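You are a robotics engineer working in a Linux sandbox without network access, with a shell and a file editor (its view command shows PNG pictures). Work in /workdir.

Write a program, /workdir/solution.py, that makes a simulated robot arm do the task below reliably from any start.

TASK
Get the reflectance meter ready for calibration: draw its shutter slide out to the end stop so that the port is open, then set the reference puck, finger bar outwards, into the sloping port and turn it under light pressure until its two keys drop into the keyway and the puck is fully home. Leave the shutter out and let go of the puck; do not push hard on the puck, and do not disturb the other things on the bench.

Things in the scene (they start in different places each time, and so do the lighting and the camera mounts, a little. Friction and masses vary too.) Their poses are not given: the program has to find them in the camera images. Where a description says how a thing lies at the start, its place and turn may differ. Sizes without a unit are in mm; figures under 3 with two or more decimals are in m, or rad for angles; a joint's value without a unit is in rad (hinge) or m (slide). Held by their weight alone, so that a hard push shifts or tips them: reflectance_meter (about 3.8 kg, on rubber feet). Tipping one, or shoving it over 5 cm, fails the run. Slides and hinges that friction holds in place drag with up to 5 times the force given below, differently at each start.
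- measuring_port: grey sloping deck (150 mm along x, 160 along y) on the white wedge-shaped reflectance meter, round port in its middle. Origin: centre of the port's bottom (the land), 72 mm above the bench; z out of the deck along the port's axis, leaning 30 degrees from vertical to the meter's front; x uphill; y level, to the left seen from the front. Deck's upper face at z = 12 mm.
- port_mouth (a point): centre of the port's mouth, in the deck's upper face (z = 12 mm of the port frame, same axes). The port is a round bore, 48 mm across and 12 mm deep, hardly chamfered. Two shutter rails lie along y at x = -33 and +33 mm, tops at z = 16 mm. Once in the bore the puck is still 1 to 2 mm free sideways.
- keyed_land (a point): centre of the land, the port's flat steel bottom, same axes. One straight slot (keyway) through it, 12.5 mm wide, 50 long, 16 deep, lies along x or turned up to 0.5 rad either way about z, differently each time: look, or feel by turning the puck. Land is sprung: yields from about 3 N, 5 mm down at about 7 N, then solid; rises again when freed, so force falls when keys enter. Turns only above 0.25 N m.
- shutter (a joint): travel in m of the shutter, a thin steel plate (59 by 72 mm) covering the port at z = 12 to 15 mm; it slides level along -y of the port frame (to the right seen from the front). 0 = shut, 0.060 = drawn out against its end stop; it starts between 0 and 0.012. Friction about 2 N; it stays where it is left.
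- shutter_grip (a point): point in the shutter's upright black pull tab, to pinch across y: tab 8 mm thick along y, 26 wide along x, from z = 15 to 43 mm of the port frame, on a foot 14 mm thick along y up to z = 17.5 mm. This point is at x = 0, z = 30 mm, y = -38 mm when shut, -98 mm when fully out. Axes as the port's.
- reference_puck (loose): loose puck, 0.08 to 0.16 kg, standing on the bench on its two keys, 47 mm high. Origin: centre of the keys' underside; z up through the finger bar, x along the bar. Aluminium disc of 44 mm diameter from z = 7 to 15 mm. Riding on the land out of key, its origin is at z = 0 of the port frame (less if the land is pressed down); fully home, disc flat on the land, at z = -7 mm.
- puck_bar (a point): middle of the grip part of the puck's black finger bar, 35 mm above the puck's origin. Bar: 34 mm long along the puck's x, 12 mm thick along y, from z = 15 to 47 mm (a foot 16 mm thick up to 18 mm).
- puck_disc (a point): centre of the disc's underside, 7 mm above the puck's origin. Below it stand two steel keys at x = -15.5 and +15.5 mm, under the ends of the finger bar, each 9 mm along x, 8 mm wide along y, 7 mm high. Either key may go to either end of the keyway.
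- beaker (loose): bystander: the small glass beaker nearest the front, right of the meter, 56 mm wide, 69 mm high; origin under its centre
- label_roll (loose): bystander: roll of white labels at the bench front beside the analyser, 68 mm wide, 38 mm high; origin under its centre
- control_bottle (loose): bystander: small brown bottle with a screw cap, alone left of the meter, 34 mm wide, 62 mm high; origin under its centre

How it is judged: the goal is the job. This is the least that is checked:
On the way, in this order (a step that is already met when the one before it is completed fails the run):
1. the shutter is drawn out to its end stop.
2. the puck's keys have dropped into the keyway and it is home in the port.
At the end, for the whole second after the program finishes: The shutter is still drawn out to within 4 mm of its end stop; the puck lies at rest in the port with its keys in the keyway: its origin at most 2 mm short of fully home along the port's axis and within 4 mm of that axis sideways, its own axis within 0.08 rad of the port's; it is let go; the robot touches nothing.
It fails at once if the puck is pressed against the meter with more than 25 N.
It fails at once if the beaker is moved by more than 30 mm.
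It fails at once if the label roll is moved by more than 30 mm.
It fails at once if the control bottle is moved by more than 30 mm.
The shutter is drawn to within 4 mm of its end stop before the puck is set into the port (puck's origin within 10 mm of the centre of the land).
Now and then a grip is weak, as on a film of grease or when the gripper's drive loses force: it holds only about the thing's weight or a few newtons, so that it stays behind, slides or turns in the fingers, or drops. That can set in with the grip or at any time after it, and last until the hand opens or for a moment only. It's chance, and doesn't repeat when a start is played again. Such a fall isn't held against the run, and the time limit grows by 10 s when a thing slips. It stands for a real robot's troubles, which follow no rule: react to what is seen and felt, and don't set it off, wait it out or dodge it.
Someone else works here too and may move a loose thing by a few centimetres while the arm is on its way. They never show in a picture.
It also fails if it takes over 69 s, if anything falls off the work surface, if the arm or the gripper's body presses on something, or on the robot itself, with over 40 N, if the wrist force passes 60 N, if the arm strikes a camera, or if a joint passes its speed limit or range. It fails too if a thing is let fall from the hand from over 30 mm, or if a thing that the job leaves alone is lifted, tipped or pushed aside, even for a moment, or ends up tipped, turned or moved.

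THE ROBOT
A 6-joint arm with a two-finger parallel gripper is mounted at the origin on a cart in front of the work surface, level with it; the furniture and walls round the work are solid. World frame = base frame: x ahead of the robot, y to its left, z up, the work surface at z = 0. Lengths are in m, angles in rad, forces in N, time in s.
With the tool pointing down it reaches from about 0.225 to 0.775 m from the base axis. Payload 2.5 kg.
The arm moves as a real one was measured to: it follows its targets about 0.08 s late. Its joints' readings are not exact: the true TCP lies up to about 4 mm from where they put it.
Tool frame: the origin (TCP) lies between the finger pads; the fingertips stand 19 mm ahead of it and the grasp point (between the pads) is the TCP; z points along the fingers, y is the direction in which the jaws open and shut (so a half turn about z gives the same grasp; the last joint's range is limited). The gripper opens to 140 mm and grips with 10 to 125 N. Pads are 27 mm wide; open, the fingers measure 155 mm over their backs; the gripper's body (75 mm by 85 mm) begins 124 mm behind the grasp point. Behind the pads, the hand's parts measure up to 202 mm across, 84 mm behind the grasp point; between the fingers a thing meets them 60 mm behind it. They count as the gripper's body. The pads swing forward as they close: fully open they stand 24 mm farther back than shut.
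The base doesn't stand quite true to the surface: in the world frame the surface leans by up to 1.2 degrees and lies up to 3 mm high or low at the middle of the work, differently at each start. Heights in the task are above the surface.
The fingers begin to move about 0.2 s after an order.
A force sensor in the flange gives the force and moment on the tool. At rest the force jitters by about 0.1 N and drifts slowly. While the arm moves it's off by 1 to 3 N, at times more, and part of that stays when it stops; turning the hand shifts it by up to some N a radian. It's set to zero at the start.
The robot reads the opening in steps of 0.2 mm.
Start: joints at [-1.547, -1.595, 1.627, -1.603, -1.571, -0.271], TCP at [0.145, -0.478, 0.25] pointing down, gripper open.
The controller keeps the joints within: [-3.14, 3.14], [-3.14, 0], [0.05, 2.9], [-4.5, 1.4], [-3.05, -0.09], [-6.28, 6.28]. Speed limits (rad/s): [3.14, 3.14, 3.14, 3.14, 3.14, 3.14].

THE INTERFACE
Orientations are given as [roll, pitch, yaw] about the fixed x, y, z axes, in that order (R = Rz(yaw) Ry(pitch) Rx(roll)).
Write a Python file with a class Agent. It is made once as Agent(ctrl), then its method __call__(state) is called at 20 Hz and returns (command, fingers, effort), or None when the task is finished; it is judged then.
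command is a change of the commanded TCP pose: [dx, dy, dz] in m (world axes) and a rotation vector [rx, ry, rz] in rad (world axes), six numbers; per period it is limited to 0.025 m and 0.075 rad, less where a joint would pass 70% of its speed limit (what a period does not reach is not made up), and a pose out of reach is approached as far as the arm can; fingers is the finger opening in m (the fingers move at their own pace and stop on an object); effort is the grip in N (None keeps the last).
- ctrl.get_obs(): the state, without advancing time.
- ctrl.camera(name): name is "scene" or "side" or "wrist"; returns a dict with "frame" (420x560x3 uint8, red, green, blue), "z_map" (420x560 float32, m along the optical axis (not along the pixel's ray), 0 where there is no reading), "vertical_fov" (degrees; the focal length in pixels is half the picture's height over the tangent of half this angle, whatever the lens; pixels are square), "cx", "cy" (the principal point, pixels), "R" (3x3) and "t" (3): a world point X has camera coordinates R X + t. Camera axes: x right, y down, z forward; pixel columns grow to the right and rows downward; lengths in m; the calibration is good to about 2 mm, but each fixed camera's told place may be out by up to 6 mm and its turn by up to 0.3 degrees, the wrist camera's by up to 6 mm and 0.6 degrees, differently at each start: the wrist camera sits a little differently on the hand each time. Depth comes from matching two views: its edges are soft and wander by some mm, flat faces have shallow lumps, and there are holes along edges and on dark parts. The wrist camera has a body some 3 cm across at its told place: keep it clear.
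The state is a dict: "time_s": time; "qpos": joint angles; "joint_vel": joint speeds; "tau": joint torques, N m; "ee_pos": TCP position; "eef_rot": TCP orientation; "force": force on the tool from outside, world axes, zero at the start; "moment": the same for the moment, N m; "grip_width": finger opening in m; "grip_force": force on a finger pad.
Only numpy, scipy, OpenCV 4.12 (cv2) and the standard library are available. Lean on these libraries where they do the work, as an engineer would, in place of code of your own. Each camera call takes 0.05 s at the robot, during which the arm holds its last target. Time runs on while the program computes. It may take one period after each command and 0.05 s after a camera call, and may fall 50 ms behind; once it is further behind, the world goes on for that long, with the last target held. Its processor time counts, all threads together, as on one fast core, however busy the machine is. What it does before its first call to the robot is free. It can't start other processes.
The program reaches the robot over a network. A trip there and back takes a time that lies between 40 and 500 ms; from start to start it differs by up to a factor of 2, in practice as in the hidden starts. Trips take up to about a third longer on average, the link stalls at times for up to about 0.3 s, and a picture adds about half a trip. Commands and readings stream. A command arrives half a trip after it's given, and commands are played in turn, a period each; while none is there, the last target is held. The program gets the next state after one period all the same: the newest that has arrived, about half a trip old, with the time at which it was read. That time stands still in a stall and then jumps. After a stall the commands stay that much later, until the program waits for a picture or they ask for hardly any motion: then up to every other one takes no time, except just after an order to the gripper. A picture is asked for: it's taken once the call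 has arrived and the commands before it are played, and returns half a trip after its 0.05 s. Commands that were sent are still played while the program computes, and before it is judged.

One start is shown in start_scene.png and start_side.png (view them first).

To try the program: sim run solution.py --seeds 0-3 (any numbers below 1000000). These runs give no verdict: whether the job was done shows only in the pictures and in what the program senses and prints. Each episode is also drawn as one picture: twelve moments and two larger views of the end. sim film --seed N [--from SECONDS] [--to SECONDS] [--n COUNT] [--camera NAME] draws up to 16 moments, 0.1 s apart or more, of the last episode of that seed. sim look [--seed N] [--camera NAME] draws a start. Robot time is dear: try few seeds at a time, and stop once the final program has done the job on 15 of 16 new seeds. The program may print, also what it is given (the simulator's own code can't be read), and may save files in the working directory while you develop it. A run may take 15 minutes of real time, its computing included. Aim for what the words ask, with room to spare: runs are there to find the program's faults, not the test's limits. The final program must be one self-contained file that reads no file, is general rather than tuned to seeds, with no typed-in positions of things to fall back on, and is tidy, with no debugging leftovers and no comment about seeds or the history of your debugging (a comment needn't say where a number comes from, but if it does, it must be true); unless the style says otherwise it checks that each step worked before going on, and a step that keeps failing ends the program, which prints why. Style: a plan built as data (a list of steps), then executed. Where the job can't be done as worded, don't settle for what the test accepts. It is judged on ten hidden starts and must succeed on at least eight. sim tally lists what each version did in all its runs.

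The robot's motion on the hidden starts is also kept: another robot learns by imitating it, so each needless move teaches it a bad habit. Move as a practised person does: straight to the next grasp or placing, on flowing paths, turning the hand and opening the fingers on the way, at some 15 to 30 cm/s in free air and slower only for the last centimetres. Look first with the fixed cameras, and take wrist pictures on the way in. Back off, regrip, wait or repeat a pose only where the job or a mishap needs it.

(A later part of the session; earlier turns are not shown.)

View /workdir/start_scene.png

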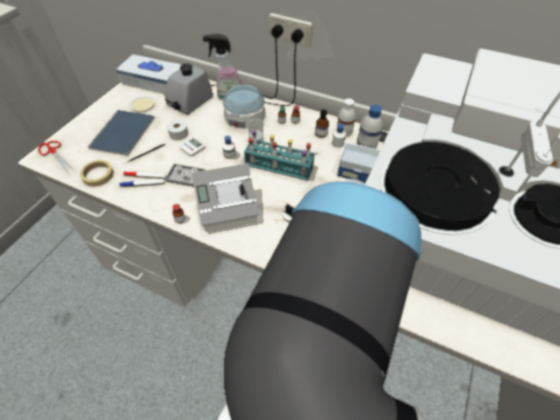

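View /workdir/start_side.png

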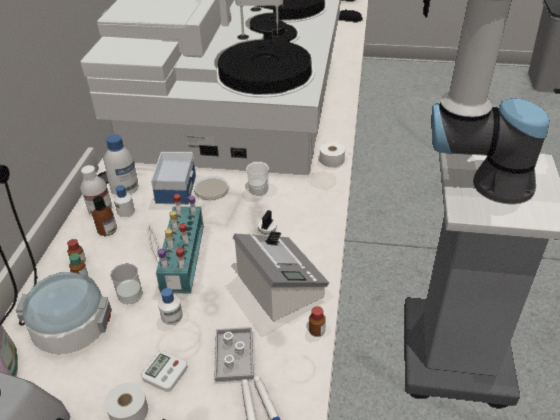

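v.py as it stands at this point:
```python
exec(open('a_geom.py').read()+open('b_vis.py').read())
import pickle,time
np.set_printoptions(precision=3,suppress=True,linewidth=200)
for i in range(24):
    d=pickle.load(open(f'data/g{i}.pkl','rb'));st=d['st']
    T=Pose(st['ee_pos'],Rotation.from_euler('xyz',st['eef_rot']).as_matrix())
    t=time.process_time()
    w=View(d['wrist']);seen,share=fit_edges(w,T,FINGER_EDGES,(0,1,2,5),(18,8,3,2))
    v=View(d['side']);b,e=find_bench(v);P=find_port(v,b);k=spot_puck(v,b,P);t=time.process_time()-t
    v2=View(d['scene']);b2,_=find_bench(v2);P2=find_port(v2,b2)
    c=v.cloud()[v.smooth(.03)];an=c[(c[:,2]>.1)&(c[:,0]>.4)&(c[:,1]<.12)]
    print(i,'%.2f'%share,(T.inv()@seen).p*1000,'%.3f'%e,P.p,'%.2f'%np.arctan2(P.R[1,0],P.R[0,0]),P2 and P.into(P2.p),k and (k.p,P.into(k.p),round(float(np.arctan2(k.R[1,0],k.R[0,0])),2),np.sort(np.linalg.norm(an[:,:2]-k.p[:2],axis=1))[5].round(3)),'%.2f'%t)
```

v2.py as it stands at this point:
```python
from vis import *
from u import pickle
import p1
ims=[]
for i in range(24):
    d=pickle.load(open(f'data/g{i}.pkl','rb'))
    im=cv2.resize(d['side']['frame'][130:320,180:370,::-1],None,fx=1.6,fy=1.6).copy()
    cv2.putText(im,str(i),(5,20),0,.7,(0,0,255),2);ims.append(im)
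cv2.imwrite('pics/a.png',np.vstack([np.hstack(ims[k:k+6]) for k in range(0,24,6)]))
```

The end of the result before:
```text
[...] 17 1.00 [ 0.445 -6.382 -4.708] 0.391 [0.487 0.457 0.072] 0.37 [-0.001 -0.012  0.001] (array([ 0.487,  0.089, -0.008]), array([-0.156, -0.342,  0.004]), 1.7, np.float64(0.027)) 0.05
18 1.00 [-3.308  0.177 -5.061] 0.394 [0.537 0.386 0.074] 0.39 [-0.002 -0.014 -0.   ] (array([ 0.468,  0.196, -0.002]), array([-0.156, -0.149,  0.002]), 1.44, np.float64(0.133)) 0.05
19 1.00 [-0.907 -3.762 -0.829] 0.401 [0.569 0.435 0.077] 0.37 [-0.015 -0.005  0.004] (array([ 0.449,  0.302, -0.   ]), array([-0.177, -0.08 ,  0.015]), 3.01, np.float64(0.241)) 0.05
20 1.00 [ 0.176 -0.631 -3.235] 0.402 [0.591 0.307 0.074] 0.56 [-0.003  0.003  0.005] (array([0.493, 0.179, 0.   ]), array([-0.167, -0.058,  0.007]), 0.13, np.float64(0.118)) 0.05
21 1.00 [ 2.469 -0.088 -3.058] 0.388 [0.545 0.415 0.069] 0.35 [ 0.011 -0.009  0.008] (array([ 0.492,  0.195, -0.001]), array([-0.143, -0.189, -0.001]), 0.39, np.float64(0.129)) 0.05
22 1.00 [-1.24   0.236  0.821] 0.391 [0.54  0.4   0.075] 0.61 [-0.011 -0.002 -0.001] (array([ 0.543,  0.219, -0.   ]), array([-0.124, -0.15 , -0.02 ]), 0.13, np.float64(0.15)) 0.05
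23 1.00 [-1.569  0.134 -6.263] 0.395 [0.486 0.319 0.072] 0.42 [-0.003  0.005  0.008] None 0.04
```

```bash
cd /workdir; cat > v.py <<'E'
exec(open('a_geom.py').read()+open('b_vis.py').read())
import pickle
rows=[]
for i in (14,17):
    d=pickle.load(open(f'data/g{i}.pkl','rb'))
    a=np.full((450,600,3),255,np.uint8);b=a.copy();e=a.copy()
    for k,col in(('side',(255,0,0)),('scene',(0,0,255))):
        v=View(d[k]);c=v.cloud()[v.smooth(.025)]*1000
        m=c[(c[:,0]>400)&(c[:,0]<680)&(c[:,1]>-200)&(c[:,1]<399)&(c[:,2]>-20)&(c[:,2]<400)]
        a[(420-m[:,2]).astype(int),(399-m[:,1]).astype(int)]=col
        m=c[(c[:,0]>300)&(c[:,0]<749)&(c[:,1]>-200)&(c[:,1]<399)&(c[:,2]>20)&(c[:,2]<400)]
        b[(749-m[:,0]).astype(int),(399-m[:,1]).astype(int)]=col
        m=c[(c[:,0]>300)&(c[:,0]<899)&(c[:,1]>-100)&(c[:,1]<150)&(c[:,2]>-20)&(c[:,2]<400)]
        e[(420-m[:,2]).astype(int),(m[:,0]-300).astype(int)]=col
    for im in(a,b,e): im[:,99::100]=128
    a[20::100]=128;e[20::100]=128;b[49::100]=128
    rows.append(np.hstack([a,b,e]))
cv2.imwrite('pics/a.png',np.vstack(rows))
E
python3 v.py; sim look --seed 15 --camera side
```

View /workdir/pics/a.png

View /workdir/pics/look_15.png

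```text
picture: /workdir/pics/look_2.png
```

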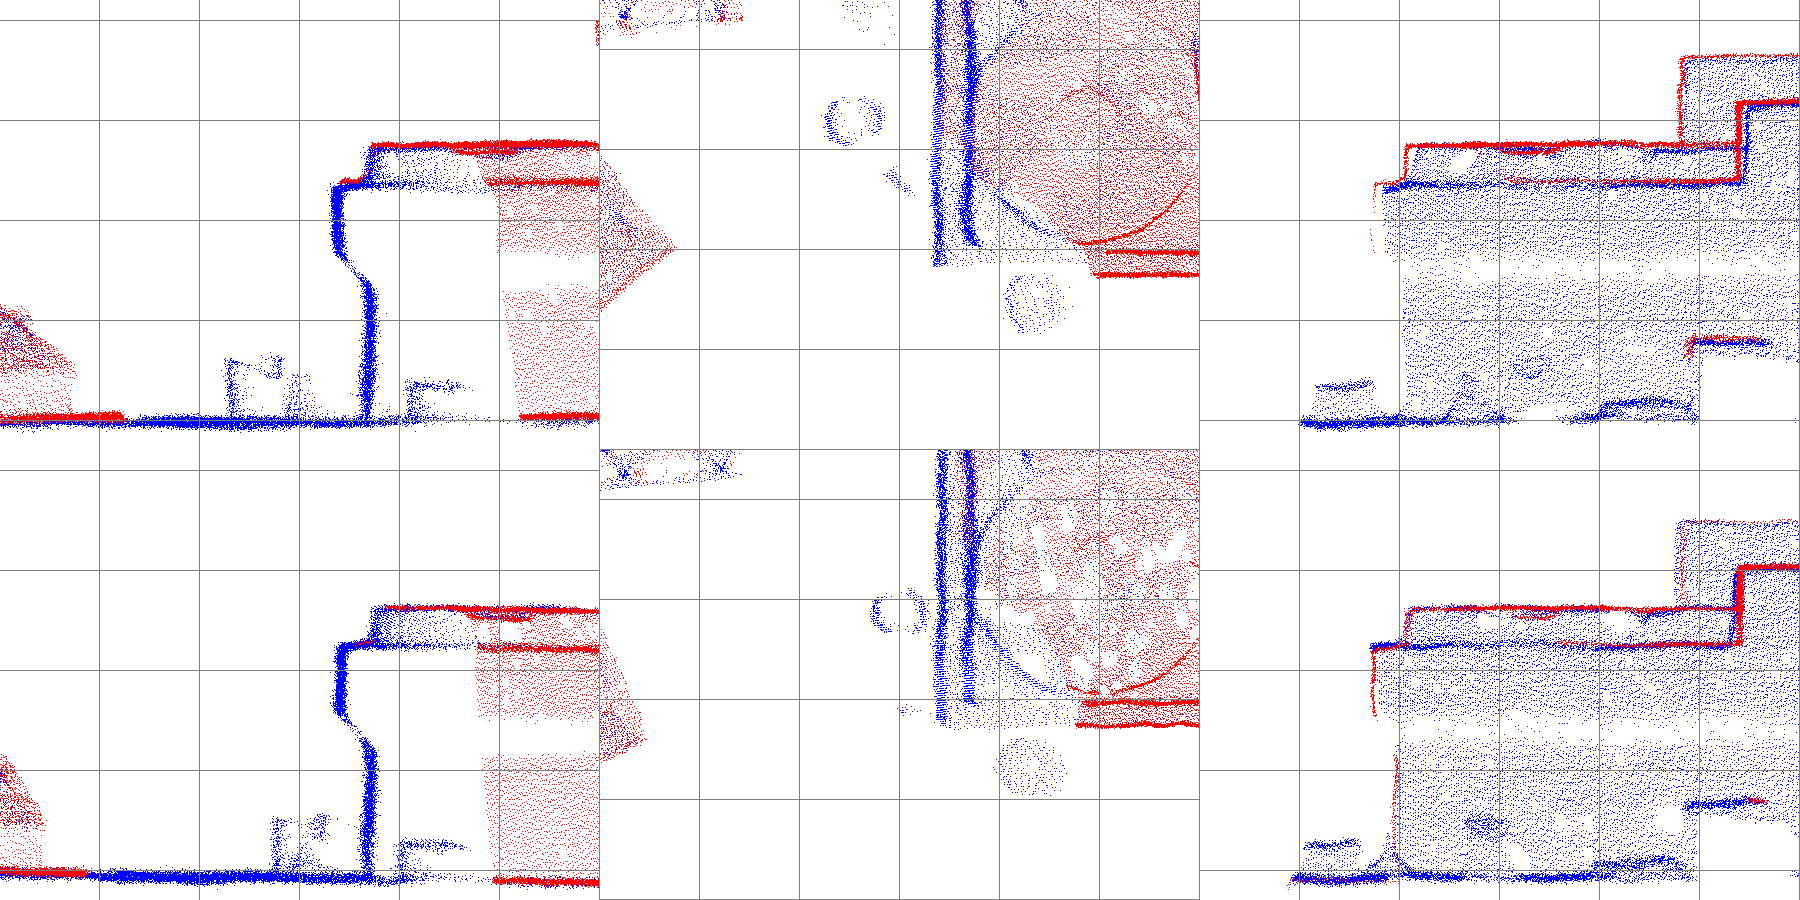

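```text
The path /workdir/pics/look_15.png does not exist. Please provide a valid path.
```

```bash
cd /workdir; cat > c_puck.py <<'E'
def fit_puck(view, guess, usable):
    cloud = view.cloud(guess)
    near = usable & view.smooth(4 * MM) & (np.abs(cloud - [0, 0, 27 * MM]).max(2) < 40 * MM)
    points = guess.out(cloud[near][::2])
    puck = guess
    for band in (8 * MM, 4 * MM, 2 * MM):
        q = puck.into(points)
        close = points[np.abs(np.minimum(bar_distance(q), disc_distance(q))) < band]
        def misses(twist):
            q = puck.nudged(twist).into(close)
            return np.r_[np.minimum(bar_distance(q), disc_distance(q)) / MM, 0.1 * twist]
        puck = puck.nudged(least_squares(misses, np.zeros(6), loss="soft_l1", f_scale=0.5, max_nfev=10).x)
    return puck


E
cat > d_motion.py <<'E'
# ---------------------------------------------------------------- paths and grasps

FREE_SPEED, NEAR_SPEED = 0.29, 0.10      # m/s
TURN_SPEED = 1.1                         # rad/s
ACCELERATION = 0.8                       # m/s^2
FINGERS_DOWN = np.diag([1.0, -1.0, -1.0])

Leg = namedtuple("Leg", "pose speed blend", defaults=(FREE_SPEED, 0.0))
Leg.__doc__ = "A stretch of path: its end pose, its top speed and how far before the end it bends into the next."


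def trace(start, legs):
    """The poses, one per period, of a flowing motion from rest to rest along the legs."""
    lever = FREE_SPEED / TURN_SPEED
    knots = np.array([np.r_[pose.p, lever * rotvec(pose.R @ start.R.T)] for pose in [start] + [l.pose for l in legs]])

    def size(step):
        return np.maximum(np.linalg.norm(step[..., :3], axis=-1), np.linalg.norm(step[..., 3:], axis=-1))

    lengths = size(np.diff(knots, axis=0)) + 1e-9
    u = np.linspace(0, 1, 31)[1:, None]
    points, limits = [knots[:1]], []
    for i, leg in enumerate(legs):
        corner = knots[i + 1]
        blend = min(leg.blend, 0.95 * size(corner - points[-1][-1]), 0.6 * lengths[i + 1]) if i + 1 < len(legs) else 0
        entry = corner + (knots[i] - corner) * blend / lengths[i]
        points.append(points[-1][-1] * (1 - u) + entry * u)
        limits.append(np.full(len(u), leg.speed))
        if blend:
            leave = corner + (knots[i + 2] - corner) * blend / lengths[i + 1]
            points.append(entry * (1 - u) ** 2 + 2 * corner * u * (1 - u) + leave * u ** 2)
            limits.append(np.linspace(leg.speed, legs[i + 1].speed, len(u)))
    points = np.concatenate(points)
    steps = size(np.diff(points, axis=0)) + 1e-12
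    speed = np.r_[0, np.concatenate(limits)[:-1], 0]
    for i in range(len(steps)):
        speed[i + 1] = min(speed[i + 1], np.sqrt(speed[i] ** 2 + 2 * ACCELERATION * steps[i]))
    for i in reversed(range(len(steps))):
        speed[i] = min(speed[i], np.sqrt(speed[i + 1] ** 2 + 2 * ACCELERATION * steps[i]))
    clock = np.r_[0, np.cumsum(2 * steps / (speed[1:] + speed[:-1]))]
    ticks = np.arange(0, clock[-1] + 3 * PERIOD, PERIOD) - PERIOD
    timed = np.stack([np.interp(ticks, clock, column) for column in points.T], 1)
    eased = np.r_[(timed[:-2] + 2 * timed[1:-1] + timed[2:])[1:] / 4, points[-1:]]
    return [Pose(p, R @ start.R) for p, R in zip(eased[:, :3], turn(eased[:, 3:] / lever))]


def hand_boxes(opening):
    """Centres and half sizes, in the tool frame, of boxes round the hand, its camera and the wrist."""
    half = opening / MM / 2
    boxes = np.array([[0, 0, -8, 14, half + 8, 27],
                      [0, 0, -45, 19, half + 22, 12],
                      [0, 0, -95, 20, 56 + 0.65 * half, 40],
                      [0, 0, -175, 38, 45, 52],
                      [62, -25, -205, 33, 22, 22],
                      [0, 0, -290, 48, 48, 65]]) * MM
    return boxes[:, :3], boxes[:, 3:]


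def clearance(obstacles, poses, opening):
    """The least distance from the obstacle points to the hand at any of the poses."""
    centres, halves = hand_boxes(opening)
    least = 0.05
    for pose in poses:
        points = pose.into(obstacles)
        points = points[(np.abs(points[:, :2]).max(1) < 0.14) & (points[:, 2] < 0.07)]
        least = signed_distance(np.abs(points[:, None] - centres) - halves).min(initial=least)
    return least


def thinned(points, cell=8 * MM):
    """One point from each cell of space that holds any."""
    return points[np.unique(np.floor(points / cell).astype(np.int64) @ [1, 1 << 12, 1 << 24], return_index=True)[1]]


Grasp = namedtuple("Grasp", "hand width opening reluctance")
Grasp.__doc__ = "A way to hold the bar: the hand in the puck frame, the bar's size between the pads, the opening before."

# Across the bar by preference, else by its ends; leaning in the plane of the pads where the surroundings ask for it.
GRASPS = [Grasp(Pose((46 + 8 * abs(lean)) * MM * Z, turn(quarter * np.pi / 2 * Z) @ turn(lean * Y) @ FINGERS_DOWN),
                width * MM, (width + 28) * MM, 3 * abs(lean) + 2.5 * (quarter % 2))
          for quarter, width in enumerate((12, 34, 12, 34)) for lean in (0, 0.15, -0.15, 0.3, -0.3, 0.45, -0.45, 0.6, -0.6)]


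# ---------------------------------------------------------------- the arm

class Arm:
    """Keeps the commanded pose and the latest state; its motions are generators of per-period commands."""

    def __init__(self, ctrl):
        self.ctrl = ctrl
        self.mount_fix = Pose()
        self.update(ctrl.get_obs())
        self.target = self.hand
        self.opening, self.effort = self.width, 40.0

    def update(self, state):
        self.hand = Pose(state["ee_pos"], Rotation.from_euler("xyz", state["eef_rot"]).as_matrix())
        self.force, self.width, self.time = np.array(state["force"]), state["grip_width"], state["time_s"]
        self.grip_force = state["grip_force"]

    def command(self, pose):
        change = np.r_[pose.p - self.target.p, rotvec(pose.R @ self.target.R.T)]
        self.target = pose
        return change

    def look(self, camera="wrist"):
        view = View(self.ctrl.camera(camera), self.mount_fix if camera == "wrist" else Pose())
        self.update(self.ctrl.get_obs())
        return view

    def move(self, *legs, watch=None):
        """Follow the legs; watch is called every period and may raise to stop the motion."""
        for pose in trace(self.target, legs):
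            yield self.command(pose)
            if watch:
                watch()

    def rest(self, periods):
        """Hold still for some periods and return the mean force over them."""
        forces = []
        for _ in range(periods):
            yield np.zeros(6)
            forces.append(self.force)
        return np.mean(forces, axis=0)

    def close(self, effort):
        """Close the fingers until they stop; return the width they stop at."""
        self.opening, self.effort = 0.0, effort
        start, history = self.width, []
        while len(history) < 40:
            yield np.zeros(6)
            if not history or self.time > history[-1][0]:
                history.append((self.time, self.width))
            if len(history) > 2 and start - self.width > 2 * MM and history[-3][1] - self.width < 0.5 * MM:
                break
        return self.width

    def release(self, opening):
        """Open the fingers and wait until they are clear of what they held."""
        self.opening = opening
        clear = min(self.width + 5 * MM, opening - 1 * MM)
        for _ in range(40):
            if self.width > clear:
                return
            yield np.zeros(6)
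        raise StepFailed("the fingers do not open")


E
cat > e_probe.py <<'E'
class Agent:
    def __init__(s,c):
        s.arm=Arm(c);s.g=s.run()
    def __call__(s,st):
        s.arm.update(st)
        cmd=next(s.g,None)
        return None if cmd is None else (cmd,s.arm.opening,s.arm.effort)
    def run(s):
        a=s.arm
        a.mount_fix=calibrate_mount(a.look(),a.hand)
        v=a.look('side');b,e=find_bench(v);port=find_port(v,b);k=spot_puck(v,b,port)
        H=lambda x,y,z:port@Pose(np.array([x,y,z])*MM,FINGERS_DOWN)
        look=H(0,-44,100);a.opening=.036
        yaw=np.arctan2(port.R[1,0],port.R[0,0])
        via=Pose([e-.06,look.p[1]-.17,.24],turn((yaw-.3)*Z)@FINGERS_DOWN)
        yield from a.move(Leg(via,blend=.2),Leg(look))
        v=a.look();port=refine_port(v,port,(24,8,3,2));t=shutter_travel(v,port);print('travel',t)
        y=-38-t/MM
        yield from a.move(Leg(H(0,y,70),blend=.02),Leg(H(0,y,42),.08))
        w=yield from a.close(40);print('w',w)
        f0=yield from a.rest(3)
        yield from a.move(Leg(H(0,-94,42),.08))
        yield from a.rest(4)
        for i in range(30):
            yield a.command(a.target.shifted(-port.R[:,1]*.25*MM))
            f=(a.force-f0)@port.R;print('%.2f'%a.time,port.into(a.target.p)*1000,port.into(a.hand.p)*1000,f.round(1),a.width,a.grip_force)
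            if f[1]>15:break
        yield from a.release(.03)
        yield from a.move(Leg(H(0,-100,100)))
        v=a.look();p2=refine_port(v,port,(6,3,2));print('port shift',port.into(p2.p)*1000,'travel',shutter_travel(v,p2));port=p2
        k2=spot_puck(v,b,port);print(k and k.p,k2 and k2.p);k=k2 or k
        g=min([GRASPS[0],GRASPS[18]],key=lambda g:np.linalg.norm(rotvec((k@g.hand).R@a.target.R.T)))
        a.opening=g.opening
        L=k@g.hand@Pose([-.015,0,-.06])
        yield from a.move(Leg(Pose([*L.p[:2],a.target.p[2]],L.R),blend=.06),Leg(L))
        v=a.look();k=spot_puck(v,b,port);print(k.p)
        k=fit_puck(v,k,v.cloud(b)[...,2]>.008);print(k.p,k.R[:,2]);k=k.aligned(b.R[:,2])
        g=min([GRASPS[0],GRASPS[18]],key=lambda g:np.linalg.norm(rotvec((k@g.hand).R@a.target.R.T)))
        G=k@g.hand
        yield from a.move(Leg(G@Pose([0,0,-.03]),blend=.02),Leg(G,.08))
        w=yield from a.close(30);print('w',w)
        yield from a.move(Leg(G.shifted(.15*Z),blend=.06),Leg(H(0,0,110),blend=.04),Leg(H(0,0,81)))
        v=a.look()
        a.look('side')
E
cat > z_rec.py <<'E'


import pickle as _pk, os as _os
np.set_printoptions(precision=4,suppress=True,linewidth=200)
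_Agent=Agent
class _Ctrl:
    def __init__(s,c): s.c=c;s.pics=[]
    def get_obs(s): return s.c.get_obs()
    def camera(s,n):
        r=s.c.camera(n);s.pics.append((n,r,s.c.get_obs()));return r
class Agent:
    def __init__(s,c):
        s.c=_Ctrl(c);s.a=_Agent(s.c);s.log=[]
    def save(s):
        i=0
        while True:
            try: f=open(f'/workdir/data/r{i}.pkl','xb');break
            except FileExistsError: i+=1
        _pk.dump((s.log,s.c.pics),f);f.close();print('saved r',i)
    def __call__(s,st):
        try: r=s.a(st)
        except Exception:
            import traceback;print(traceback.format_exc());r=None
        s.log.append((st,s.a.arm.target.p,s.a.arm.target.R,s.a.arm.opening))
        if r is None: s.save()
        return r
E
cat a_geom.py b_vis.py c_puck.py d_motion.py e_probe.py z_rec.py > probe.py; sim run probe.py --seeds 4-5
```

```text
seed 4: ran (12.51 s, 0.05 s of it while the program computed)
  peaks (forces smoothed over 0.04 s; joint_speed as a share of its limit): {'wrist_N': 14.35, 'joint_speed': 0.7}
  printed:
    travel 0.010525049164891241
    w 0.00598
    6.59 [ -0.   -94.25  42.  ] [ -0.1555 -92.9179  41.9398] [ 0.2  7.3 -1.8] 0.00598 40.715712904930115
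    6.63 [ -0.  -94.5  42. ] [ -0.1571 -92.9064  41.9403] [ 0.1  6.9 -1.7] 0.00598 40.71714699268341
    6.69 [ -0.   -94.75  42.  ] [ -0.162  -92.9534  41.9363] [ 0.4  7.3 -2.1] 0.00598 40.70476233959198
    6.75 [ -0. -95.  42.] [ -0.1712 -93.1522  41.9311] [ 0.4  7.2 -2.2] 0.00598 40.70555090904236
    6.78 [ -0.   -95.25  42.  ] [ -0.1698 -93.3047  41.9309] [ 0.4  7.3 -2. ] 0.00598 40.70601761341095
    6.84 [ -0.  -95.5  42. ] [ -0.1576 -93.5956  41.9408] [ 0.7  7.2 -2.4] 0.00598 40.70623219013214
    6.88 [ -0.   -95.75  42.  ] [ -0.1666 -93.7579  41.9359] [ 0.6  7.1 -2.5] 0.00598 40.705615282058716
    6.94 [ -0. -96.  42.] [ -0.1608 -94.1048  41.9343] [ 0.8  7.2 -1.9] 0.00598 40.70559024810791
    6.98 [ -0.   -96.25  42.  ] [ -0.1678 -94.3038  41.9358] [ 0.8  6.7 -2.3] 0.00598 40.706167817115784
    7.05 [ -0.  -96.5  42. ] [ -0.1658 -94.6386  41.9335] [ 0.6  7.2 -1.9] 0.00598 40.70555090904236
    7.10 [ -0.   -96.75  42.  ] [ -0.1681 -94.8911  41.9331] [ 0.4  6.9 -1.8] 0.00598 40.70633411407471
    7.12 [ -0. -97.  42.] [ -0.1747 -95.0128  41.9282] [ 0.6  6.8 -2.3] 0.00598 40.70603370666504
    7.20 [ -0.   -97.25  42.  ] [ -0.1677 -95.3888  41.9337] [ 0.7  6.9 -2.2] 0.00598 40.7059371471405
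    7.24 [ -0.  -97.5  42. ] [ -0.1748 -95.5962  41.9259] [ 0.7  7.1 -2.1] 0.00598 40.70564389228821
    7.29 [ -0.   -97.75  42.  ] [ -0.1686 -95.8458  41.9289] [ 1.   6.8 -2.3] 0.00598 40.705971121788025
    7.35 [ -0. -98.  42.] [ -0.1691 -96.143   41.9299] [ 0.9  7.1 -2.3] 0.00598 40.7062429189682
    7.40 [ -0.   -98.25  42.  ] [ -0.1712 -96.3915  41.9299] [ 1.   7.2 -2.3] 0.00598 40.706875920295715
    7.44 [ -0.  -98.5  42. ] [ -0.171  -96.603   41.9347] [ 0.5  7.2 -2.5] 0.00598 40.706552267074585
    7.50 [ -0.   -98.75  42.  ] [ -0.1723 -96.8933  41.927 ] [ 0.5  7.4 -2.4] 0.00598 40.70676326751709
    7.55 [ -0. -99.  42.] [ -0.1865 -97.1401  41.9228] [ 0.6  7.3 -2.4] 0.00598 40.706037282943726
    7.60 [ -0.   -99.25  42.  ] [ -0.177  -97.3903  41.9274] [ 0.6  7.4 -2.6] 0.00598 40.70610523223877
    7.63 [ -0.  -99.5  42. ] [ -0.1776 -97.5573  41.926 ] [ 0.1  7.4 -2.7] 0.00598 40.70595145225525
    7.69 [ -0.   -99.75  42.  ] [ -0.1877 -97.71    41.912 ] [ 0.7  9.  -3.1] 0.00598 40.665425062179565
    7.74 [  -0. -100.   42.] [ -0.1953 -97.7836  41.9031] [ 0.6 10.2 -3.6] 0.00598 40.648900866508484
    7.79 [  -0.   -100.25   42.  ] [ -0.207  -97.8571  41.8881] [ 1.2 11.5 -3.8] 0.00598 40.64724326133728
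    7.84 [  -0.  -100.5   42. ] [ -0.2117 -97.9389  41.8813] [ 1.2 12.5 -4.1] 0.00598 40.64564287662506
    7.90 [  -0.   -100.75   42.  ] [ -0.2242 -98.0222  41.8672] [ 1.5 14.  -4.7] 0.00598 40.643237829208374
    7.94 [  -0. -101.   42.] [ -0.2254 -98.1035  41.8575] [ 1.9 14.  -5. ] 0.00598 40.59900999069214
    7.99 [  -0.   -101.25   42.  ] [ -0.1909 -98.3903  41.8584] [ 2.2 13.9 -5.9] 0.00598 40.51053285598755
    8.04 [  -0.  -101.5   42. ] [ -0.1749 -98.615   41.8557] [ 2.3 14.1 -6.2] 0.00598 40.49801588058472
    port shift [-0.3858 -1.2593 -0.26  ] travel 0.058534622088074674
    [ 0.4732  0.2748 -0.    ] [ 0.7026  0.5075 -0.0034]
    Traceback (most recent call last):
      File "/workdir/probe.py", line 560, in __call__
        try: r=s.a(st)
               ~~~^^^^
      File "/workdir/probe.py", line 501, in __call__
        cmd=next(s.g,None)
      File "/workdir/probe.py", line 531, in run
        v=a.look();k=spot_puck(v,b,port);print(k.p)
                                               ^^^
    AttributeError: 'NoneType' object has no attribute 'p'
    
    saved r 1
seed 5: ran (13.32 s, 0.12 s of it while the program computed)
  peaks (forces smoothed over 0.04 s; joint_speed as a share of its limit): {'wrist_N': 13.79, 'joint_speed': 0.7}
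  printed:
    travel 0.003895283106714477
    w 0.00598
    7.09 [ -0.   -94.25  42.  ] [ -0.1826 -93.624   41.8988] [ 0.3  3.2 -3. ] 0.00598 40.686503648757935
    7.14 [ -0.  -94.5  42. ] [ -0.1673 -93.622   41.9093] [ 0.1  3.1 -3.2] 0.00598 40.684847831726074
    7.17 [ -0.   -94.75  42.  ] [ -0.1756 -93.6133  41.9018] [ 0.2  3.3 -2.8] 0.00598 40.68525016307831
    7.24 [ -0. -95.  42.] [ -0.1786 -93.6674  41.9018] [ 0.2  3.6 -3.2] 0.00598 40.67872703075409
    7.29 [ -0.   -95.25  42.  ] [ -0.1697 -93.8421  41.9041] [ 0.2  3.2 -3.2] 0.00598 40.679486989974976
    7.34 [ -0.  -95.5  42. ] [ -0.1744 -94.0809  41.9057] [-0.1  3.4 -3. ] 0.00598 40.67870378494263
    7.39 [ -0.   -95.75  42.  ] [ -0.1835 -94.3282  41.8967] [-0.1  2.8 -3.6] 0.00598 40.679009556770325
    7.44 [ -0. -96.  42.] [ -0.182  -94.5839  41.9004] [-0.   3.1 -2.9] 0.00598 40.67892014980316
    7.48 [ -0.   -96.25  42.  ] [ -0.1817 -94.7926  41.8999] [ 0.4  3.2 -3.1] 0.00598 40.67832291126251
    7.55 [ -0.  -96.5  42. ] [ -0.1817 -95.1278  41.8966] [ 0.   3.4 -3.2] 0.00598 40.676926374435425
    7.60 [ -0.   -96.75  42.  ] [ -0.1813 -95.3794  41.9004] [ 0.   3.1 -3.5] 0.00598 40.67478597164154
    7.64 [ -0. -97.  42.] [ -0.1895 -95.5874  41.8927] [ 0.3  3.2 -3.5] 0.00598 40.672645568847656
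    7.68 [ -0.   -97.25  42.  ] [ -0.1852 -95.7969  41.8943] [-0.2  3.2 -3.2] 0.00598 40.67088425159454
    7.72 [ -0.  -97.5  42. ] [ -0.189  -96.0049  41.8929] [-0.2  3.  -3.4] 0.00598 40.67030668258667
    7.77 [ -0.   -97.75  42.  ] [ -0.1849 -96.2065  41.8946] [ 0.2  3.  -3.2] 0.00598 40.669957995414734
    7.85 [ -0. -98.  42.] [ -0.1819 -96.6286  41.8962] [-0.2  2.9 -3.5] 0.00598 40.66715061664581
    7.89 [ -0.   -98.25  42.  ] [ -0.1894 -96.8328  41.8888] [-0.1  3.1 -3.2] 0.00598 40.66642642021179
    7.94 [ -0.  -98.5  42. ] [ -0.1896 -97.0843  41.893 ] [ 0.2  3.1 -3.2] 0.00598 40.66465616226196
    7.99 [ -0.   -98.75  42.  ] [ -0.1939 -97.3326  41.886 ] [ 0.2  3.1 -3.4] 0.00598 40.66299855709076
    8.04 [ -0. -99.  42.] [ -0.1989 -97.5199  41.8855] [ 0.4  4.5 -3.3] 0.00598 40.63698470592499
    8.09 [ -0.   -99.25  42.  ] [ -0.2078 -97.5978  41.8644] [ 0.7  5.3 -3.6] 0.00598 40.62651515007019
    8.10 [ -0.  -99.5  42. ] [ -0.2041 -97.6064  41.8635] [ 0.6  5.9 -3.7] 0.00598 40.62405288219452
    8.10 [ -0.   -99.75  42.  ] [ -0.2041 -97.6064  41.8635] [ 0.6  5.9 -3.7] 0.00598 40.62405288219452
    8.24 [  -0. -100.   42.] [ -0.22   -97.815   41.8324] [ 0.5  8.9 -3.8] 0.00598 40.58369994163513
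    8.29 [  -0.   -100.25   42.  ] [ -0.2304 -97.8446  41.8205] [ 0.7  9.3 -3.9] 0.00598 40.58682203292847
    8.34 [  -0.  -100.5   42. ] [ -0.225  -97.8567  41.8237] [ 0.7  9.6 -3.9] 0.00598 40.57593047618866
    8.38 [  -0.   -100.75   42.  ] [ -0.238  -97.9062  41.8084] [ 0.9 10.5 -4.3] 0.00598 40.561564564704895
    8.44 [  -0. -101.   42.] [ -0.2397 -97.992   41.8002] [ 0.9 11.6 -4.3] 0.00598 40.55518448352814
    8.47 [  -0.   -101.25   42.  ] [ -0.2491 -98.0343  41.7841] [ 1.2 12.4 -4.2] 0.00598 40.56139290332794
    8.55 [  -0.  -101.5   42. ] [ -0.2575 -98.1542  41.7682] [ 1.3 14.  -4.5] 0.00598 40.57482182979584
    port shift [-0.815  -1.0759 -0.3573] travel 0.058959058195352555
    [0.529  0.2552 0.0003] [0.8963 0.2248 0.0001]
    Traceback (most recent call last):
      File "/workdir/probe.py", line 560, in __call__
        try: r=s.a(st)
               ~~~^^^^
      File "/workdir/probe.py", line 501, in __call__
        cmd=next(s.g,None)
      File "/workdir/probe.py", line 531, in run
        v=a.look();k=spot_puck(v,b,port);print(k.p)
                                               ^^^
    AttributeError: 'NoneType' object has no attribute 'p'
    
    saved r 0
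seed 4 drawn, picture: /workdir/pics/film_29_4.png
seed 5 drawn, picture: /workdir/pics/film_29_5.png
2 run
```

```bash
cd /workdir; cat > v.py <<'E'
exec(open('a_geom.py').read()+open('b_vis.py').read())
import pickle
np.set_printoptions(precision=2,suppress=True,linewidth=200)
rows=[]
for i in (1,0):
    log,pics=pickle.load(open(f'data/r{i}.pkl','rb'))
    rows.append(np.hstack([p[1]['frame'][...,::-1] for p in pics[2:5]]))
    c=pics[3][1];z=c['z_map'];zc=cv2.applyColorMap(np.clip((z-0.25)/0.07*255,0,255).astype(np.uint8),cv2.COLORMAP_JET);zc[z==0]=0
    rows.append(cv2.resize(np.hstack([c['frame'][190:290,120:400,::-1],zc[190:290,120:400]]),None,fx=3,fy=3))
for st,p,R,o in log[::4]: print('%.2f'%st['time_s'],p,st['qpos'],st['joint_vel'])
cv2.imwrite('pics/a.png',np.vstack(rows))
E
python3 v.py
```

View /workdir/pics/a.png

```text
0.00 [ 0.15 -0.47  0.25] [-1.55 -1.59  1.63 -1.6  -1.57 -0.27] [ 0.  0. -0. -0.  0.  0.]
0.77 [ 0.15 -0.45  0.25] [-1.55 -1.6   1.63 -1.6  -1.57 -0.27] [ 0.04 -0.12  0.11  0.   -0.   -0.09]
0.96 [ 0.17 -0.4   0.25] [-1.53 -1.63  1.67 -1.6  -1.57 -0.3 ] [ 0.09 -0.29  0.28  0.01 -0.   -0.22]
1.17 [ 0.18 -0.35  0.25] [-1.5  -1.73  1.75 -1.59 -1.57 -0.37] [ 0.23 -0.57  0.48  0.09  0.   -0.38]
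1.38 [ 0.2  -0.29  0.25] [-1.44 -1.85  1.84 -1.57 -1.57 -0.45] [ 0.31 -0.55  0.4   0.15 -0.   -0.32]
1.57 [ 0.22 -0.24  0.25] [-1.38 -1.94  1.91 -1.54 -1.57 -0.5 ] [ 0.33 -0.43  0.27  0.16 -0.01 -0.21]
1.77 [ 0.23 -0.18  0.25] [-1.29 -2.04  1.96 -1.5  -1.57 -0.53] [ 0.51 -0.45  0.24  0.21  0.   -0.12]
1.97 [ 0.25 -0.13  0.24] [-1.17 -2.12  2.   -1.46 -1.57 -0.54] [ 0.68 -0.35  0.16  0.19 -0.    0.04]
2.17 [ 0.26 -0.07  0.24] [-1.01 -2.18  2.03 -1.42 -1.57 -0.51] [ 0.88 -0.2   0.09  0.11 -0.    0.24]
2.27 [ 0.28 -0.01  0.24] [-0.93 -2.19  2.04 -1.42 -1.57 -0.48] [ 0.96 -0.12  0.06  0.07 -0.    0.33]
2.57 [0.3  0.04 0.24] [-0.71 -2.2   2.04 -1.42 -1.57 -0.4 ] [ 1.    0.07 -0.01 -0.05  0.    0.43]
2.76 [0.32 0.1  0.24] [-0.49 -2.17  2.03 -1.44 -1.57 -0.3 ] [ 1.13  0.23 -0.08 -0.16  0.    0.5 ]
2.98 [0.34 0.15 0.23] [-0.26 -2.1   2.01 -1.49 -1.57 -0.2 ] [ 1.    0.36 -0.11 -0.32  0.03  0.4 ]
3.17 [0.38 0.19 0.22] [-0.08 -2.02  1.99 -1.57 -1.56 -0.14] [ 0.79  0.41 -0.09 -0.49  0.06  0.25]
3.38 [0.41 0.24 0.21] [ 0.06 -1.94  1.98 -1.68 -1.55 -0.1 ] [ 0.58  0.42 -0.05 -0.65  0.06  0.1 ]
3.58 [0.45 0.28 0.2 ] [ 0.16 -1.86  1.97 -1.83 -1.53 -0.1 ] [ 0.4   0.42  0.   -0.8   0.07 -0.01]
3.78 [0.5  0.31 0.18] [ 0.22 -1.77  1.98 -2.01 -1.52 -0.11] [ 0.25  0.44  0.06 -0.96  0.1  -0.09]
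3.96 [0.53 0.34 0.17] [ 0.26 -1.69  1.99 -2.19 -1.5  -0.13] [ 0.15  0.47  0.08 -1.07  0.12 -0.14]
4.17 [0.54 0.35 0.16] [ 0.28 -1.58  2.   -2.41 -1.47 -0.16] [ 0.1   0.49  0.   -0.92  0.12 -0.16]
4.69 [0.54 0.35 0.15] [ 0.3  -1.49  2.   -2.57 -1.45 -0.19] [ 0.  0. -0. -0.  0. -0.]
4.89 [0.55 0.35 0.12] [ 0.3  -1.48  2.   -2.6  -1.46 -0.18] [ 0.05  0.17  0.12 -0.37 -0.1   0.17]
5.08 [0.56 0.36 0.11] [ 0.32 -1.42  2.03 -2.69 -1.48 -0.14] [ 0.05  0.32  0.06 -0.39 -0.07  0.12]
5.30 [0.56 0.36 0.11] [ 0.32 -1.37  2.03 -2.74 -1.48 -0.13] [ 0.01  0.14 -0.02 -0.12 -0.01  0.01]
5.49 [0.56 0.36 0.11] [ 0.32 -1.36  2.03 -2.75 -1.48 -0.13] [ 0.  0.  0. -0. -0.  0.]
5.69 [0.56 0.36 0.11] [ 0.32 -1.36  2.03 -2.75 -1.48 -0.13] [ 0. -0. -0.  0. -0.  0.]
5.88 [0.56 0.36 0.11] [ 0.32 -1.36  2.03 -2.75 -1.48 -0.13] [-0.  0.  0.  0. -0.  0.]
6.10 [0.56 0.35 0.11] [ 0.32 -1.36  2.03 -2.75 -1.48 -0.13] [ 0.  0. -0. -0. -0.  0.]
6.29 [0.57 0.34 0.11] [ 0.31 -1.37  2.03 -2.75 -1.48 -0.14] [-0.13 -0.02  0.02  0.01  0.06 -0.11]
6.50 [0.58 0.32 0.11] [ 0.28 -1.37  2.03 -2.75 -1.46 -0.17] [-0.16 -0.01  0.02  0.01  0.08 -0.14]
6.69 [0.58 0.31 0.11] [ 0.25 -1.37  2.04 -2.75 -1.45 -0.19] [-0.16 -0.01  0.01  0.02  0.08 -0.14]
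6.88 [0.58 0.31 0.11] [ 0.22 -1.37  2.04 -2.74 -1.43 -0.22] [-0.09 -0.    0.    0.01  0.04 -0.07]
7.09 [0.58 0.31 0.11] [ 0.22 -1.37  2.04 -2.74 -1.43 -0.22] [ 0. -0.  0.  0.  0. -0.]
7.29 [0.58 0.31 0.11] [ 0.22 -1.37  2.04 -2.74 -1.43 -0.22] [-0.01  0.    0.    0.    0.01 -0.01]
7.48 [0.58 0.31 0.11] [ 0.22 -1.37  2.04 -2.74 -1.43 -0.22] [-0.01  0.    0.    0.    0.   -0.01]
7.68 [0.58 0.31 0.11] [ 0.21 -1.37  2.04 -2.74 -1.43 -0.23] [-0.01 -0.    0.    0.    0.   -0.01]
7.89 [0.58 0.31 0.11] [ 0.21 -1.37  2.04 -2.74 -1.43 -0.23] [-0.01  0.    0.    0.    0.01 -0.01]
8.09 [0.59 0.31 0.11] [ 0.21 -1.37  2.04 -2.74 -1.43 -0.23] [-0.01 -0.   -0.    0.    0.01 -0.01]
8.29 [0.59 0.31 0.11] [ 0.21 -1.37  2.04 -2.74 -1.42 -0.23] [-0.  0. -0. -0.  0. -0.]
8.47 [0.59 0.31 0.11] [ 0.21 -1.37  2.04 -2.74 -1.42 -0.23] [-0.01  0.   -0.    0.    0.01 -0.01]
8.68 [0.59 0.31 0.11] [ 0.21 -1.37  2.04 -2.74 -1.42 -0.23] [-0.01  0.    0.    0.    0.01 -0.01]
8.89 [0.59 0.31 0.11] [ 0.2  -1.37  2.04 -2.74 -1.42 -0.24] [ 0.  0.  0. -0.  0. -0.]
9.09 [0.58 0.3  0.11] [ 0.2  -1.37  2.04 -2.74 -1.42 -0.24] [-0.  0.  0. -0. -0.  0.]
9.28 [0.57 0.3  0.14] [ 0.2  -1.38  2.04 -2.74 -1.42 -0.24] [-0.01 -0.08  0.01  0.07  0.01 -0.01]
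9.49 [0.56 0.29 0.16] [ 0.2  -1.43  2.04 -2.69 -1.42 -0.24] [-0.02 -0.27  0.02  0.21  0.01 -0.02]
10.08 [0.57 0.29 0.16] [ 0.19 -1.52  2.05 -2.61 -1.42 -0.25] [ 0. -0.  0.  0. -0.  0.]
10.29 [0.61 0.28 0.16] [ 0.18 -1.5   2.02 -2.58 -1.41 -0.29] [-0.1   0.17 -0.27  0.25  0.09 -0.4 ]
10.49 [0.66 0.27 0.16] [ 0.14 -1.43  1.91 -2.48 -1.38 -0.44] [-0.23  0.55 -0.89  0.77  0.16 -1.11]
10.68 [0.72 0.25 0.16] [ 0.1  -1.31  1.71 -2.32 -1.36 -0.67] [-0.17  0.72 -1.22  0.99  0.04 -1.23]
10.89 [0.78 0.24 0.16] [ 0.08 -1.14  1.42 -2.09 -1.37 -0.93] [-0.08  0.83 -1.46  1.08 -0.12 -1.15]
11.09 [0.83 0.22 0.16] [ 0.07 -0.96  1.1  -1.86 -1.4  -1.15] [-0.02  1.   -1.82  1.22 -0.23 -1.07]
11.29 [0.89 0.21 0.15] [ 0.07 -0.74  0.68 -1.6  -1.45 -1.35] [ 0.    1.06 -2.    1.19 -0.22 -0.73]
11.49 [0.9  0.21 0.12] [ 0.07 -0.52  0.26 -1.37 -1.49 -1.45] [ 0.    1.14 -2.21  1.14 -0.14 -0.42]
11.68 [0.9  0.21 0.11] [ 0.07 -0.42  0.15 -1.34 -1.51 -1.51] [ 0.   -0.42  1.29 -0.81 -0.02 -0.05]
```

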